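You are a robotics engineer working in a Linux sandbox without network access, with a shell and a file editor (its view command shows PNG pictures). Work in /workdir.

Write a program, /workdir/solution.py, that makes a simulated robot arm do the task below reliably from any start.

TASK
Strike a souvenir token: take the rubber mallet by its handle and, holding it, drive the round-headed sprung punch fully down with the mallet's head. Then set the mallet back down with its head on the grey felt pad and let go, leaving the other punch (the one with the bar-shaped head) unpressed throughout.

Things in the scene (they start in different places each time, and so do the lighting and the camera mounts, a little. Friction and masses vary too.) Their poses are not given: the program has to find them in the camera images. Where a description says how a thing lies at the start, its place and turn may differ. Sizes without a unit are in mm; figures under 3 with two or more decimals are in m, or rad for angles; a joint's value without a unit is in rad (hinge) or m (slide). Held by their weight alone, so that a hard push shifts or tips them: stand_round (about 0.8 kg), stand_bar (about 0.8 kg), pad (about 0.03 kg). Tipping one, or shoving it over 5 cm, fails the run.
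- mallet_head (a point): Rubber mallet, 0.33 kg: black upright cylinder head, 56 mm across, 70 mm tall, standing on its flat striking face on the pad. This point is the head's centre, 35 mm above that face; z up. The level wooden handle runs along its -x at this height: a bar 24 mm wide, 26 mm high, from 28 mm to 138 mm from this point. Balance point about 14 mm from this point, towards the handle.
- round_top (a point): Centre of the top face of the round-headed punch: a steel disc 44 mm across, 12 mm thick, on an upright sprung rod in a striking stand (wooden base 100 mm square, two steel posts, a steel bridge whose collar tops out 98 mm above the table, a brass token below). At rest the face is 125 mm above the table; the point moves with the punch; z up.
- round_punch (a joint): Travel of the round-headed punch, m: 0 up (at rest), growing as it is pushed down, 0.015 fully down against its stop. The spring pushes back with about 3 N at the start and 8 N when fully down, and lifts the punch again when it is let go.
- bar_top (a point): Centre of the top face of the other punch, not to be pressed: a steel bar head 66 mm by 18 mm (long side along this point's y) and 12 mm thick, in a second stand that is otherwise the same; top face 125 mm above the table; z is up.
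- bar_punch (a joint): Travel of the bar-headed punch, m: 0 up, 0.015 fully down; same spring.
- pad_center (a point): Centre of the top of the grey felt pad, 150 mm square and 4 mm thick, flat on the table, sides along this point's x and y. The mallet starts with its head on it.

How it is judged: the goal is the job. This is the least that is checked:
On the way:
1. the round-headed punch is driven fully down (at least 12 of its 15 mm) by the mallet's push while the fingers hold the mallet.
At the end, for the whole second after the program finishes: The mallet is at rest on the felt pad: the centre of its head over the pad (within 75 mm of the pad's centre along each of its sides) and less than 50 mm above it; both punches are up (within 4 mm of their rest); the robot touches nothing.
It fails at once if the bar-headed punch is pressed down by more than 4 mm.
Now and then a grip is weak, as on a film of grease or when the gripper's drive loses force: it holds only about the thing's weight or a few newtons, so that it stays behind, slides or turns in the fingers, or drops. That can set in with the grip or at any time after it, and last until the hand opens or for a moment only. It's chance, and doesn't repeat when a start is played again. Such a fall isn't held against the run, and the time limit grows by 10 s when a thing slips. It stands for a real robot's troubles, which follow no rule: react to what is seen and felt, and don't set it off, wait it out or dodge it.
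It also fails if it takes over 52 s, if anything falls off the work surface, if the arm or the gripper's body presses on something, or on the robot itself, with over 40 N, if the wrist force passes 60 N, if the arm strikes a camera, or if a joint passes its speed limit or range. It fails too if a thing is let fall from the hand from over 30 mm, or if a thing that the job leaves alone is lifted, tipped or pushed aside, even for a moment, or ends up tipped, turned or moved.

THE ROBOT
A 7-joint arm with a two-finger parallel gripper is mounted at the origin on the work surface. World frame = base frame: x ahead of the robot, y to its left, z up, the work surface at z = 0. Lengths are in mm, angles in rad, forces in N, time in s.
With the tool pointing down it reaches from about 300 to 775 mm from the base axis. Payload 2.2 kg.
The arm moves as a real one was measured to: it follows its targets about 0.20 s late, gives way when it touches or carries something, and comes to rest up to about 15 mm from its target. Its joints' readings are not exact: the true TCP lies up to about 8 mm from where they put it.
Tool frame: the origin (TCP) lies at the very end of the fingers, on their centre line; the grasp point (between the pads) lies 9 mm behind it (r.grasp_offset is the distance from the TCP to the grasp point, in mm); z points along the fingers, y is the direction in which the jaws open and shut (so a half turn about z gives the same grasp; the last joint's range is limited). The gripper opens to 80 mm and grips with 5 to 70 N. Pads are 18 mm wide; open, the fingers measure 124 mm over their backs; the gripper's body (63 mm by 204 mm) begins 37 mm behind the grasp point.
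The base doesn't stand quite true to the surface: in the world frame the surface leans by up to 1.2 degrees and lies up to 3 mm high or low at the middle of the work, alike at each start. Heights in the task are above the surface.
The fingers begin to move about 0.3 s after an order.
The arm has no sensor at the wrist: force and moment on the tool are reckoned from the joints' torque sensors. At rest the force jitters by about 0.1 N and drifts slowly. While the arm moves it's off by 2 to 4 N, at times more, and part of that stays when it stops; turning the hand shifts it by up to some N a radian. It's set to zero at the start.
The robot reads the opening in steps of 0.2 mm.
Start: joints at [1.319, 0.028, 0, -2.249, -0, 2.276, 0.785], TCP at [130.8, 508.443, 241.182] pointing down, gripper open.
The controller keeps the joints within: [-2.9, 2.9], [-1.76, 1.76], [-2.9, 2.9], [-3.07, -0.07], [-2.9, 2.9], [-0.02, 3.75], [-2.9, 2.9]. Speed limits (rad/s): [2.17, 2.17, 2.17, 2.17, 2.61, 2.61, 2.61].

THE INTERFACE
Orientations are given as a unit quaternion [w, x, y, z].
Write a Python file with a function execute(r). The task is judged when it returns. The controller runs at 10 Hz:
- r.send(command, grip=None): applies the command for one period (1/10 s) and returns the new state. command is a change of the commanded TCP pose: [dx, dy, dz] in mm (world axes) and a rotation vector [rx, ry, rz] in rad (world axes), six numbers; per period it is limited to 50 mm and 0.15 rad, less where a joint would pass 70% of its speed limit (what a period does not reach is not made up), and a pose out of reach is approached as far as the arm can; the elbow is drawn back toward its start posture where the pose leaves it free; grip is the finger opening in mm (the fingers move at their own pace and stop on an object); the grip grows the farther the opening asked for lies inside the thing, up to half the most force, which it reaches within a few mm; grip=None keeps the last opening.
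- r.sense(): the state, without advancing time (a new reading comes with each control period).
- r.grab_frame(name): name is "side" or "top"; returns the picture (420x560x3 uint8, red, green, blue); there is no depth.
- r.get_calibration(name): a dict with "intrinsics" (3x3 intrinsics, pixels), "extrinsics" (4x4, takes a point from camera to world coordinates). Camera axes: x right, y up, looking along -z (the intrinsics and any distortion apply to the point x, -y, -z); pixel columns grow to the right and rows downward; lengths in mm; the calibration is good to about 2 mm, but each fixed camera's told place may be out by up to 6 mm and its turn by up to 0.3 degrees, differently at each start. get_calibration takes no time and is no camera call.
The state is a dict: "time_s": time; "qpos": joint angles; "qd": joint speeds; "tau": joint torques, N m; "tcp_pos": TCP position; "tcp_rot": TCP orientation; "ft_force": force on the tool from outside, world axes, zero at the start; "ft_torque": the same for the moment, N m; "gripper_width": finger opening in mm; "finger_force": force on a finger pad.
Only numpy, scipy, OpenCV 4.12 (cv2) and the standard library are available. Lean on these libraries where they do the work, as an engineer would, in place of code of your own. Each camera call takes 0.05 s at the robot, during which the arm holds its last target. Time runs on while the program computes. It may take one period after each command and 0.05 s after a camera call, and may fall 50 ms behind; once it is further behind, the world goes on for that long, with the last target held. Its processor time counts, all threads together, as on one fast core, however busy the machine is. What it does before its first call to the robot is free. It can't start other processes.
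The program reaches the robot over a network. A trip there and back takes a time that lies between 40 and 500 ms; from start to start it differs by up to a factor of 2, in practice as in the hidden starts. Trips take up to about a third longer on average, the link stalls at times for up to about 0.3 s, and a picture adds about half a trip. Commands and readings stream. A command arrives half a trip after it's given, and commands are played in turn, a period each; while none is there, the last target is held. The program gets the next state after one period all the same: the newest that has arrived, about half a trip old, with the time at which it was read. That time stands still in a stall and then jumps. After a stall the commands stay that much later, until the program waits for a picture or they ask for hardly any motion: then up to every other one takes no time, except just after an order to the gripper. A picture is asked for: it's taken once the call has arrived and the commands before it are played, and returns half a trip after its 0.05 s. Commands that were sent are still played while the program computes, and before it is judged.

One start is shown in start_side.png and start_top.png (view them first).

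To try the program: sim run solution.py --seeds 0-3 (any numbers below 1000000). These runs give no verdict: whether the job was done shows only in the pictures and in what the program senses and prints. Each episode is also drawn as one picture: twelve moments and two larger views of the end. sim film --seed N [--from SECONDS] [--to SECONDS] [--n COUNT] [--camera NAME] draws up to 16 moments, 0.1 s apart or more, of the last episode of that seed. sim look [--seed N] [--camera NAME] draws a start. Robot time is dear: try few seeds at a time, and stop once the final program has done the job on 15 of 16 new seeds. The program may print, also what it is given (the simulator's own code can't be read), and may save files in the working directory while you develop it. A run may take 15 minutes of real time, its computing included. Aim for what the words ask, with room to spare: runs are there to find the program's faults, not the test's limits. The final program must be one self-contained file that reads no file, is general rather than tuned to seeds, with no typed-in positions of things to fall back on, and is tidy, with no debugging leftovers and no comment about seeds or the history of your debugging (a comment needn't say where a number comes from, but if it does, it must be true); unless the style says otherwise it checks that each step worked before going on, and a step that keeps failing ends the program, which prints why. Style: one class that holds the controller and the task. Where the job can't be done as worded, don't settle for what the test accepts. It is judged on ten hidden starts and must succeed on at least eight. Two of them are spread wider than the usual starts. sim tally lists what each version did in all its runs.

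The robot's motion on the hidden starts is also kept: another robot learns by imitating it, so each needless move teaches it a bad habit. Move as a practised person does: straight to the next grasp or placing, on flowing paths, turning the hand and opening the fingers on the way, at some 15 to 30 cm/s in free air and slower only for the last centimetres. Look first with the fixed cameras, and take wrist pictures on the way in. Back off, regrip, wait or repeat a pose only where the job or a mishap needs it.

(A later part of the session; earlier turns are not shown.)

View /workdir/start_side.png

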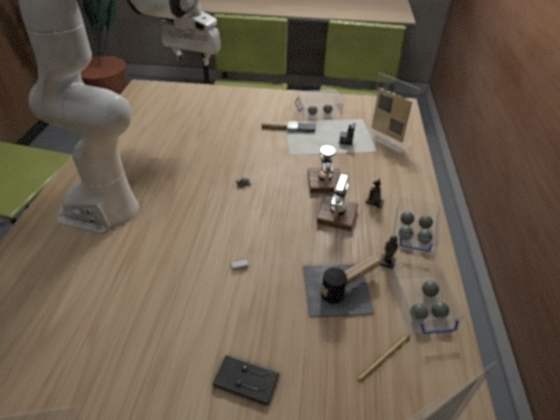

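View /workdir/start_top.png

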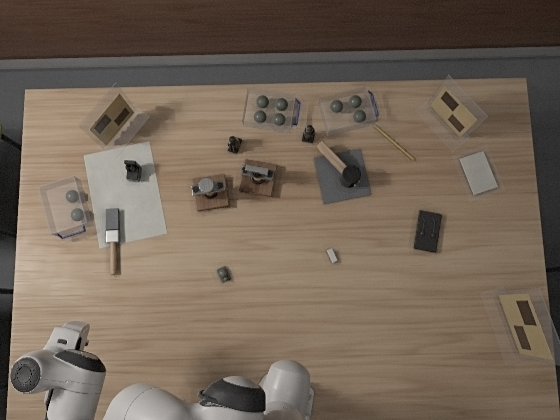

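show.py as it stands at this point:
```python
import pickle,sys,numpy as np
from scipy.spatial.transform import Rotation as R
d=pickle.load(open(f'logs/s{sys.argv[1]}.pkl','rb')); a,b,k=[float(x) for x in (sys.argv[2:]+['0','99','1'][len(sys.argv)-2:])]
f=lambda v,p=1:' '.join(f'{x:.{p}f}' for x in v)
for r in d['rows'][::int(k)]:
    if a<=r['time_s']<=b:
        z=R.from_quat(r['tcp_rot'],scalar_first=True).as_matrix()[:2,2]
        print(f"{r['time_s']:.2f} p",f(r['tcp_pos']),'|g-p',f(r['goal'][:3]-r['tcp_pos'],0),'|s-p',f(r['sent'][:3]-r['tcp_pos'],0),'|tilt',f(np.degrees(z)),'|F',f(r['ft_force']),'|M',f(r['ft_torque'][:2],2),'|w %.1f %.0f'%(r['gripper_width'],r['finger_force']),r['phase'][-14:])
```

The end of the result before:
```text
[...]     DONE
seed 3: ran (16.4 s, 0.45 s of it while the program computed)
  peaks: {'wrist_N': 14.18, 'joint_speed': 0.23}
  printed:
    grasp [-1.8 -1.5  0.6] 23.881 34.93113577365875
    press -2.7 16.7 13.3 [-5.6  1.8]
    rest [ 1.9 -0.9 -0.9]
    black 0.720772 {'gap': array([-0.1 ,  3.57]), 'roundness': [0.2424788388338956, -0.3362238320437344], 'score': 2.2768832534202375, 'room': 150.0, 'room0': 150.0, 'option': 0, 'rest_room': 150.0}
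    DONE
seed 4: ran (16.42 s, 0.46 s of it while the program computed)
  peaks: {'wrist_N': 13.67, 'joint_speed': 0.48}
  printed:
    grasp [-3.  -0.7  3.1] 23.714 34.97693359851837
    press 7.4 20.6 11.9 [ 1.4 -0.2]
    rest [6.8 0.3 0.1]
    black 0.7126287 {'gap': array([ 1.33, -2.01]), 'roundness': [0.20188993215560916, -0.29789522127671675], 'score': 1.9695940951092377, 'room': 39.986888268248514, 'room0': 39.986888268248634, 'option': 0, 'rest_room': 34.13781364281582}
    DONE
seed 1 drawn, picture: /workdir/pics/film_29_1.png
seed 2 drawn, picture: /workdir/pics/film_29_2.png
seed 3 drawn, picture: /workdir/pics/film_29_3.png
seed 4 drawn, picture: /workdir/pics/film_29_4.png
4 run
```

```bash
cd /workdir; python3 show.py 1 3.4 8; echo; python3 show.py 1 11.5 15.5 2; echo; python3 show.py 2 7 14 2; sim film --seed 1 --from 4.5 --to 16 --n 12
```

View /workdir/pics/film_29_1.png

```text
3.43 p 609.8 221.8 91.7 |g-p 17 5 -19 |s-p 17 5 -19 |tilt 1.3 -1.1 |F 1.6 1.1 0.5 |M 0.01 -0.10 |w 66.0 0 pick_up/follow
3.52 p 617.4 218.5 82.5 |g-p 11 8 -18 |s-p 11 8 -18 |tilt 1.1 -1.1 |F 2.9 1.8 -0.4 |M -0.02 -0.12 |w 66.0 0 pick_up/follow
3.62 p 620.7 218.0 72.5 |g-p 8 8 -16 |s-p 8 8 -16 |tilt 0.7 -1.1 |F 1.9 0.7 -1.0 |M -0.06 -0.05 |w 66.0 0 pick_up/follow
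3.73 p 621.2 219.5 63.7 |g-p 7 7 -14 |s-p 10 10 -14 |tilt 0.3 -1.1 |F 1.0 1.6 -1.1 |M -0.04 -0.00 |w 66.0 0 pick_up/follow
3.83 p 621.4 222.5 56.4 |g-p 7 4 -14 |s-p 11 9 -14 |tilt -0.1 -1.0 |F 0.6 2.1 -1.7 |M -0.06 0.03 |w 66.0 0 pick_up/follow
3.93 p 622.3 226.1 49.8 |g-p 6 0 -13 |s-p 11 6 -13 |tilt -0.3 -1.0 |F 1.4 1.6 1.0 |M 0.14 -0.09 |w 66.0 0 pick_up/follow
4.03 p 623.4 228.2 44.4 |g-p 5 -2 -12 |s-p 11 4 -12 |tilt -0.4 -0.9 |F -0.6 1.3 -0.1 |M 0.05 -0.01 |w 66.0 0 pick_up/follow
4.13 p 624.9 229.1 38.6 |g-p 4 -3 -9 |s-p 11 3 -9 |tilt -0.5 -0.8 |F 1.0 1.2 -0.7 |M -0.00 -0.03 |w 66.0 0 pick_up/follow
4.23 p 626.4 228.8 34.2 |g-p 2 -3 -6 |s-p 10 2 -6 |tilt -0.6 -0.6 |F 0.7 0.9 -0.9 |M -0.04 -0.03 |w 66.0 0 pick_up/follow
4.33 p 628.0 228.2 32.4 |g-p 1 -2 -4 |s-p 9 2 -4 |tilt -0.5 -0.5 |F -0.3 1.5 0.6 |M -0.02 -0.01 |w 66.0 0 ttempt/pick_up
4.43 p 629.7 227.7 32.3 |g-p -1 -1 -4 |s-p 8 2 -5 |tilt -0.5 -0.3 |F -1.0 1.1 0.1 |M -0.08 0.08 |w 66.0 0 ck_up/wait_for
4.53 p 630.3 227.7 32.2 |g-p -2 -1 -4 |s-p 7 2 -5 |tilt -0.5 -0.1 |F -0.5 0.7 -0.3 |M -0.10 0.06 |w 66.0 0 ck_up/wait_for
4.63 p 630.5 227.9 32.2 |g-p -2 -2 -4 |s-p 7 2 -5 |tilt -0.6 0.0 |F -0.7 0.5 0.1 |M -0.10 0.05 |w 66.0 0 ck_up/wait_for
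4.73 p 630.5 228.0 32.1 |g-p -2 -2 -4 |s-p 7 2 -5 |tilt -0.6 0.1 |F -0.9 0.6 0.2 |M -0.11 0.07 |w 64.8 0 ck_up/wait_for
4.83 p 630.6 228.0 32.1 |g-p -2 -2 -4 |s-p 7 2 -5 |tilt -0.6 0.1 |F -0.7 0.8 0.7 |M -0.08 0.05 |w 57.6 0 ck_up/wait_for
4.93 p 630.6 228.0 32.1 |g-p -2 -2 -4 |s-p 7 2 -5 |tilt -0.6 0.2 |F -0.8 0.5 0.8 |M -0.09 0.05 |w 46.9 0 ck_up/wait_for
5.03 p 630.9 227.9 32.1 |g-p -2 -2 -4 |s-p 6 2 -4 |tilt -0.6 0.2 |F 0.4 0.4 0.1 |M -0.10 -0.14 |w 37.9 0 ck_up/wait_for
5.13 p 631.4 227.4 31.9 |g-p -3 -1 -4 |s-p 6 3 -4 |tilt -0.6 0.2 |F 0.7 0.8 0.8 |M -0.05 -0.17 |w 27.1 0 ck_up/wait_for
5.23 p 631.5 227.3 31.8 |g-p -3 -1 -4 |s-p 6 3 -4 |tilt -0.6 0.2 |F -1.0 0.8 2.8 |M -0.10 0.10 |w 25.6 32 ck_up/wait_for
5.33 p 631.5 227.2 31.8 |g-p -3 -1 -4 |s-p 6 3 -4 |tilt -0.6 0.2 |F -1.0 0.9 2.8 |M -0.09 0.09 |w 25.6 32 _mallet/follow
5.42 p 632.0 227.6 31.6 |g-p -3 -1 -3 |s-p 2 1 4 |tilt -0.5 0.2 |F 1.3 0.7 1.2 |M 0.04 -0.42 |w 23.9 12 _mallet/follow
5.53 p 632.0 227.7 31.7 |g-p -3 -1 -0 |s-p -0 -0 7 |tilt -0.4 0.2 |F 0.9 0.9 0.4 |M 0.07 -0.29 |w 23.9 12 _mallet/follow
5.63 p 632.2 227.8 32.0 |g-p -4 -2 6 |s-p -2 -1 13 |tilt -0.4 0.2 |F -0.3 0.6 -0.4 |M 0.05 -0.11 |w 23.9 12 _mallet/follow
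5.72 p 632.8 228.2 33.8 |g-p -5 -2 16 |s-p -3 -2 23 |tilt -0.3 0.3 |F -0.9 0.6 -1.0 |M -0.00 0.10 |w 23.9 12 _mallet/follow
5.83 p 634.7 228.9 39.3 |g-p -7 -5 25 |s-p -7 -5 32 |tilt 0.1 0.4 |F -0.1 0.5 -2.3 |M -0.06 0.08 |w 23.9 12 _mallet/follow
5.92 p 635.9 228.7 49.4 |g-p -12 -11 31 |s-p -11 -11 38 |tilt 0.4 0.5 |F -0.7 2.8 -2.2 |M 0.05 0.11 |w 23.9 12 _mallet/follow
6.03 p 636.2 226.1 63.9 |g-p -18 -20 32 |s-p -18 -20 39 |tilt 0.6 0.6 |F 1.4 1.2 -1.1 |M -0.01 -0.02 |w 14.0 0 _mallet/follow
6.12 p 635.3 219.3 81.4 |g-p -25 -30 28 |s-p -25 -30 35 |tilt 0.8 0.6 |F 0.8 2.4 -0.8 |M 0.01 -0.01 |w 1.8 0 et/move/follow
6.22 p 631.6 207.4 98.1 |g-p -22 -18 12 |s-p -22 -18 19 |tilt 0.9 0.6 |F 0.3 1.6 0.2 |M -0.07 0.01 |w 0.5 0 et/move/follow
6.33 p 627.0 196.2 110.3 |g-p -17 -7 3 |s-p -17 -7 10 |tilt 0.9 0.6 |F -0.0 1.0 0.2 |M -0.14 0.04 |w 0.5 0 et/move/follow
6.42 p 622.9 191.0 116.5 |g-p -13 -1 3 |s-p -13 -1 10 |tilt 0.8 0.6 |F 0.3 1.0 0.1 |M -0.12 0.02 |w 1.2 0 et/move/follow
6.53 p 619.6 191.0 120.2 |g-p -10 -1 11 |s-p -10 -1 18 |tilt 0.7 0.6 |F 1.6 0.7 -0.9 |M -0.09 -0.00 |w 9.7 0 et/move/follow
6.63 p 618.0 192.7 125.7 |g-p -11 -2 19 |s-p -11 -2 26 |tilt 0.5 0.7 |F 2.2 1.3 -1.0 |M -0.03 -0.04 |w 19.5 0 et/move/follow
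6.72 p 617.1 194.2 134.5 |g-p -15 -1 25 |s-p -15 -1 32 |tilt 0.5 0.7 |F 1.3 0.6 -1.3 |M -0.10 -0.03 |w 28.6 0 et/move/follow
6.83 p 615.0 196.2 147.7 |g-p -25 2 23 |s-p -25 2 30 |tilt 0.4 0.7 |F 1.4 1.8 -0.9 |M -0.09 -0.06 |w 38.6 0 et/move/follow
6.92 p 609.2 200.0 161.8 |g-p -38 6 18 |s-p -38 6 25 |tilt 0.5 0.9 |F 3.3 0.8 -0.4 |M -0.13 -0.13 |w 48.6 0 et/move/follow
7.03 p 597.8 206.2 173.7 |g-p -49 9 12 |s-p -49 9 19 |tilt 0.4 1.0 |F 2.7 -0.2 0.3 |M -0.13 -0.13 |w 58.6 0 et/move/follow
7.12 p 579.8 215.4 181.9 |g-p -56 10 8 |s-p -56 10 15 |tilt 0.2 1.1 |F 1.5 -0.3 0.9 |M -0.07 -0.13 |w 65.0 0 et/move/follow
7.23 p 554.0 228.1 187.9 |g-p -56 8 7 |s-p -56 8 14 |tilt -0.4 1.0 |F 2.3 0.9 -0.1 |M -0.05 -0.11 |w 66.0 0 et/move/follow
7.33 p 527.0 240.7 192.6 |g-p -54 6 7 |s-p -54 6 14 |tilt -1.0 0.8 |F 1.6 1.4 0.1 |M 0.00 -0.09 |w 66.0 0 et/move/follow
7.42 p 501.7 251.9 196.9 |g-p -55 5 7 |s-p -55 5 14 |tilt -1.4 0.6 |F 0.8 1.2 -0.4 |M -0.04 -0.07 |w 66.0 0 et/move/follow
7.53 p 474.5 263.4 201.8 |g-p -53 5 7 |s-p -53 5 14 |tilt -1.7 0.5 |F 0.9 1.1 0.3 |M 0.04 -0.09 |w 66.0 0 et/move/follow
7.62 p 447.7 274.0 206.7 |g-p -52 5 6 |s-p -52 5 13 |tilt -1.7 0.3 |F 2.9 1.0 -1.0 |M -0.09 -0.13 |w 66.0 0 et/move/follow
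7.73 p 419.0 284.9 211.9 |g-p -48 4 6 |s-p -48 4 13 |tilt -1.7 0.0 |F 2.6 1.9 0.1 |M 0.02 -0.13 |w 66.0 0 et/move/follow
7.83 p 392.9 294.9 216.7 |g-p -48 5 5 |s-p -48 5 12 |tilt -1.5 -0.2 |F 1.6 2.3 -0.6 |M -0.04 -0.09 |w 66.0 0 et/move/follow
7.92 p 369.4 304.2 220.9 |g-p -50 6 6 |s-p -50 6 13 |tilt -1.1 -0.5 |F 1.4 1.5 -0.1 |M -0.00 -0.08 |w 66.0 0 et/move/follow

11.57 p 620.6 224.6 63.9 |g-p 9 8 -16 |s-p 9 8 -16 |tilt 0.8 -0.8 |F 2.0 1.2 -0.4 |M 0.00 -0.09 |w 66.0 0 pick_up/follow
11.77 p 622.7 226.0 46.6 |g-p 7 7 -13 |s-p 9 10 -13 |tilt 0.2 -1.1 |F 1.0 1.5 -1.2 |M -0.06 0.01 |w 66.0 0 pick_up/follow
11.97 p 624.6 230.7 34.4 |g-p 5 2 -12 |s-p 10 7 -12 |tilt -0.2 -1.1 |F 1.3 0.5 0.5 |M 0.06 -0.07 |w 66.0 0 pick_up/follow
12.17 p 629.8 233.1 32.2 |g-p -0 -1 -14 |s-p 7 5 -14 |tilt 0.1 -0.9 |F -0.4 -0.4 6.1 |M -0.11 0.20 |w 66.0 0 pick_up/follow
12.37 p 632.3 234.0 32.1 |g-p -2 -1 -15 |s-p 4 4 -16 |tilt 0.3 -0.6 |F -1.4 -0.3 7.7 |M -0.03 0.27 |w 66.0 0 ttempt/pick_up
12.57 p 632.3 234.1 31.9 |g-p -3 -2 -14 |s-p 2 3 -19 |tilt 0.2 -0.5 |F -1.8 -0.4 9.8 |M -0.03 0.30 |w 66.0 0 ttempt/pick_up
12.77 p 632.3 234.1 31.8 |g-p -3 -1 -14 |s-p 2 3 -22 |tilt 0.1 -0.3 |F -2.3 -0.3 11.4 |M -0.00 0.32 |w 66.0 0 ttempt/pick_up
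12.97 p 632.3 234.0 31.7 |g-p -3 -1 -14 |s-p 1 2 -25 |tilt 0.1 -0.2 |F -2.2 -0.5 12.7 |M -0.02 0.36 |w 66.0 0 ttempt/pick_up
13.17 p 632.4 234.0 31.6 |g-p -3 -1 -14 |s-p -0 2 -28 |tilt 0.1 -0.1 |F -3.2 -1.0 14.7 |M -0.06 0.51 |w 66.0 0 ttempt/pick_up
13.38 p 632.5 234.0 31.6 |g-p -3 -1 -14 |s-p -1 1 -29 |tilt 0.1 0.0 |F -3.6 -1.1 16.2 |M -0.07 0.62 |w 66.0 0 ck_up/wait_for
13.57 p 632.5 234.1 31.5 |g-p -3 -2 -14 |s-p -1 1 -29 |tilt 0.1 0.1 |F -3.5 -1.1 16.3 |M -0.07 0.60 |w 64.8 0 ck_up/wait_for
13.78 p 632.5 234.2 31.5 |g-p -3 -2 -14 |s-p -1 1 -29 |tilt 0.0 0.2 |F -3.4 -1.0 16.0 |M -0.10 0.63 |w 46.9 0 ck_up/wait_for
13.97 p 633.6 234.3 31.3 |g-p -4 -2 -14 |s-p -2 1 -29 |tilt 0.3 0.3 |F 2.8 0.3 13.2 |M -0.09 -0.76 |w 27.9 3 ck_up/wait_for
14.17 p 635.3 234.0 31.2 |g-p -6 -1 -14 |s-p -4 1 -29 |tilt 0.6 0.5 |F -1.5 -0.9 17.3 |M -0.15 0.54 |w 24.0 34 _mallet/follow
14.38 p 635.7 234.2 31.6 |g-p -6 -2 -11 |s-p -5 -1 -4 |tilt 0.7 0.6 |F 1.0 0.5 6.4 |M -0.05 -0.02 |w 23.9 35 _mallet/follow
14.57 p 635.8 234.3 31.9 |g-p -6 -2 7 |s-p -6 -2 14 |tilt 0.7 0.6 |F 1.3 1.2 -0.4 |M -0.03 -0.12 |w 23.9 35 _mallet/follow
14.77 p 634.9 233.7 36.9 |g-p -9 -10 33 |s-p -9 -9 40 |tilt 0.4 0.5 |F 0.4 1.4 -5.1 |M -0.10 0.01 |w 23.9 35 _mallet/follow
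14.97 p 633.8 224.5 64.7 |g-p -22 -28 35 |s-p -22 -28 42 |tilt 0.4 0.5 |F 2.2 1.8 -4.3 |M -0.04 -0.08 |w 23.9 35 _mallet/follow
15.17 p 624.7 196.4 96.2 |g-p -34 -42 30 |s-p -34 -42 37 |tilt 0.5 0.6 |F 1.6 1.9 -3.7 |M -0.05 -0.06 |w 23.9 35 _mallet/follow
15.38 p 604.9 148.7 124.3 |g-p -37 -40 26 |s-p -37 -40 33 |tilt 0.2 0.5 |F 1.5 1.0 -3.4 |M -0.09 -0.04 |w 23.9 35 _mallet/follow

7.16 p 587.4 181.4 188.0 |g-p -20 29 10 |s-p -20 29 17 |tilt -0.1 1.5 |F 0.4 -0.4 -2.2 |M 0.04 -0.02 |w 23.9 35 _mallet/follow
7.36 p 567.6 232.5 197.1 |g-p -18 31 4 |s-p -18 31 11 |tilt -0.2 1.5 |F 0.9 0.9 -2.7 |M 0.01 0.00 |w 23.9 35 _mallet/follow
7.56 p 544.2 282.8 197.7 |g-p -10 30 2 |s-p -10 30 9 |tilt -0.3 1.5 |F -0.7 -0.5 -2.7 |M 0.13 -0.07 |w 23.9 35 _mallet/follow
7.76 p 523.3 324.7 199.3 |g-p 1 18 -5 |s-p 1 18 2 |tilt -0.3 1.4 |F -1.1 0.5 -2.5 |M 0.20 0.03 |w 23.9 35 _mallet/follow
7.96 p 513.8 345.5 193.9 |g-p 8 5 -12 |s-p 8 5 -5 |tilt -0.5 1.2 |F -0.6 -0.0 -1.8 |M 0.23 -0.04 |w 23.9 35 _mallet/follow
8.16 p 512.5 346.6 181.0 |g-p 10 4 -12 |s-p 13 3 -5 |tilt -1.3 0.7 |F -0.5 -0.2 -2.5 |M 0.10 -0.06 |w 23.9 35 _mallet/follow
8.36 p 516.6 345.6 168.3 |g-p 6 5 -10 |s-p 13 6 -3 |tilt -1.4 0.6 |F -0.3 -0.3 -3.2 |M 0.09 -0.08 |w 23.9 35 _mallet/follow
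8.56 p 520.6 346.7 158.1 |g-p 2 4 -8 |s-p 11 7 -1 |tilt -1.5 0.6 |F -0.1 -0.7 -3.7 |M 0.13 -0.04 |w 23.9 35 _mallet/follow
8.76 p 523.2 348.4 154.6 |g-p -1 2 -12 |s-p 8 6 -5 |tilt -1.4 0.6 |F -0.4 -1.6 0.0 |M -0.19 0.07 |w 23.9 35 _mallet/follow
8.96 p 524.1 349.2 151.6 |g-p -2 1 -16 |s-p 7 5 -9 |tilt -1.2 0.6 |F 0.2 -1.0 1.0 |M -0.31 0.16 |w 23.9 35 _mallet/follow
9.16 p 524.4 349.6 146.5 |g-p -2 1 -18 |s-p 7 5 -11 |tilt -1.1 0.6 |F -0.7 -1.7 3.1 |M -0.37 0.14 |w 23.9 35 _mallet/follow
9.36 p 524.9 349.9 142.0 |g-p -3 0 -21 |s-p 7 5 -14 |tilt -1.0 0.6 |F -1.0 -0.9 5.2 |M -0.49 0.16 |w 23.9 35 _mallet/follow
9.56 p 525.4 350.7 139.7 |g-p -3 -0 -25 |s-p 6 4 -18 |tilt -0.8 0.6 |F -2.8 -2.2 9.4 |M -0.67 0.24 |w 23.9 35 _mallet/follow
9.76 p 526.0 351.4 138.9 |g-p -4 -1 -28 |s-p 2 1 -21 |tilt -0.6 0.7 |F -3.1 -2.0 12.5 |M -0.79 0.45 |w 23.9 35 _mallet/follow
9.96 p 526.1 351.4 138.9 |g-p -4 -1 -18 |s-p -2 -0 -11 |tilt -0.6 0.7 |F -2.7 -1.9 11.2 |M -0.70 0.37 |w 23.9 35 _mallet/follow
10.16 p 526.4 351.4 139.6 |g-p -4 -1 8 |s-p -3 -1 15 |tilt -0.5 0.7 |F -1.5 -1.7 4.3 |M -0.45 0.21 |w 23.9 35 _mallet/follow
10.36 p 527.4 351.9 151.1 |g-p -4 -6 28 |s-p -4 -6 35 |tilt -0.1 0.9 |F 0.1 -0.6 -0.8 |M -0.11 0.07 |w 23.9 35 _mallet/follow
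10.56 p 527.6 347.5 173.7 |g-p 3 -29 24 |s-p 3 -29 31 |tilt -0.0 0.7 |F -0.9 0.3 -3.3 |M 0.21 0.06 |w 23.9 35 _mallet/follow
10.76 p 536.8 325.3 193.5 |g-p 6 -56 8 |s-p 6 -56 15 |tilt 0.3 0.3 |F -0.3 0.7 -2.9 |M 0.33 0.10 |w 23.9 35 _mallet/follow
10.96 p 552.6 273.1 197.9 |g-p 4 -57 -0 |s-p 4 -57 7 |tilt 0.2 -0.3 |F 1.1 0.0 -2.3 |M 0.18 0.01 |w 23.9 35 _mallet/follow
11.16 p 565.4 212.1 193.6 |g-p 4 -48 -10 |s-p 4 -48 -3 |tilt -0.5 -1.0 |F 1.2 0.3 -2.9 |M 0.06 0.05 |w 23.9 35 _mallet/follow
11.36 p 574.7 158.5 182.6 |g-p 7 -41 -25 |s-p 7 -41 -18 |tilt -0.7 -1.3 |F -0.2 0.5 -3.0 |M 0.07 -0.03 |w 23.9 35 _mallet/follow
11.56 p 580.8 111.4 162.7 |g-p 12 -37 -38 |s-p 12 -37 -31 |tilt -0.6 -1.2 |F -0.6 0.5 -3.0 |M 0.07 0.03 |w 23.9 35 _mallet/follow
11.76 p 587.7 70.3 131.2 |g-p 12 -26 -38 |s-p 12 -25 -31 |tilt -0.7 -1.1 |F 1.7 0.2 -2.0 |M 0.08 -0.05 |w 23.9 35 _mallet/follow
11.96 p 590.1 39.9 97.1 |g-p 12 -5 -29 |s-p 12 -5 -22 |tilt -0.9 -1.1 |F 1.0 -0.4 -3.0 |M -0.01 -0.01 |w 23.9 35 _mallet/follow
12.16 p 590.5 29.3 71.4 |g-p 12 5 -22 |s-p 12 5 -15 |tilt -1.0 -1.3 |F -0.1 0.3 -3.5 |M 0.02 -0.02 |w 23.9 35 _mallet/follow
12.36 p 591.9 32.3 53.9 |g-p 11 2 -16 |s-p 18 5 -9 |tilt -1.1 -1.2 |F 1.0 0.4 -2.3 |M 0.14 -0.01 |w 23.9 35 _mallet/follow
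12.56 p 597.2 36.2 42.5 |g-p 5 -2 -13 |s-p 16 2 -6 |tilt -1.0 -1.2 |F 0.2 0.3 -3.2 |M 0.14 -0.01 |w 23.9 35 _mallet/follow
12.76 p 601.8 36.8 34.5 |g-p 1 -2 -12 |s-p 13 0 -5 |tilt -1.0 -1.1 |F -0.2 -0.1 -2.8 |M 0.15 -0.05 |w 23.9 35 _mallet/follow
12.96 p 604.9 35.6 29.3 |g-p -2 -1 -14 |s-p 10 1 -7 |tilt -0.9 -1.0 |F -0.8 0.1 1.8 |M -0.05 0.07 |w 23.9 35 _mallet/follow
13.16 p 606.9 35.3 29.0 |g-p -4 -1 0 |s-p 8 1 -14 |tilt -0.6 -0.9 |F -2.2 -0.1 4.6 |M -0.08 0.27 |w 23.9 35 et_go/wait_for
13.36 p 608.1 35.2 29.3 |g-p -6 -1 -0 |s-p 7 1 -0 |tilt -0.4 -0.9 |F -0.9 -0.3 0.2 |M -0.01 0.05 |w 23.9 35 et_go/wait_for
13.56 p 608.5 35.2 29.5 |g-p -6 -1 -0 |s-p 6 1 -0 |tilt -0.4 -0.8 |F -0.7 -0.3 0.0 |M -0.01 -0.06 |w 29.2 0 et_go/wait_for
13.76 p 609.3 35.6 30.1 |g-p -7 -1 -1 |s-p 5 1 -1 |tilt -0.3 -0.7 |F 0.4 -0.1 -0.7 |M -0.04 0.03 |w 48.6 0 et_go/wait_for
13.96 p 609.3 35.7 30.1 |g-p -7 -1 -0 |s-p 1 -0 -0 |tilt -0.3 -0.6 |F 0.6 -0.0 -0.8 |M -0.04 0.05 |w 65.0 0 pt/move/follow
picture: /workdir/pics/part_0_1.png
```

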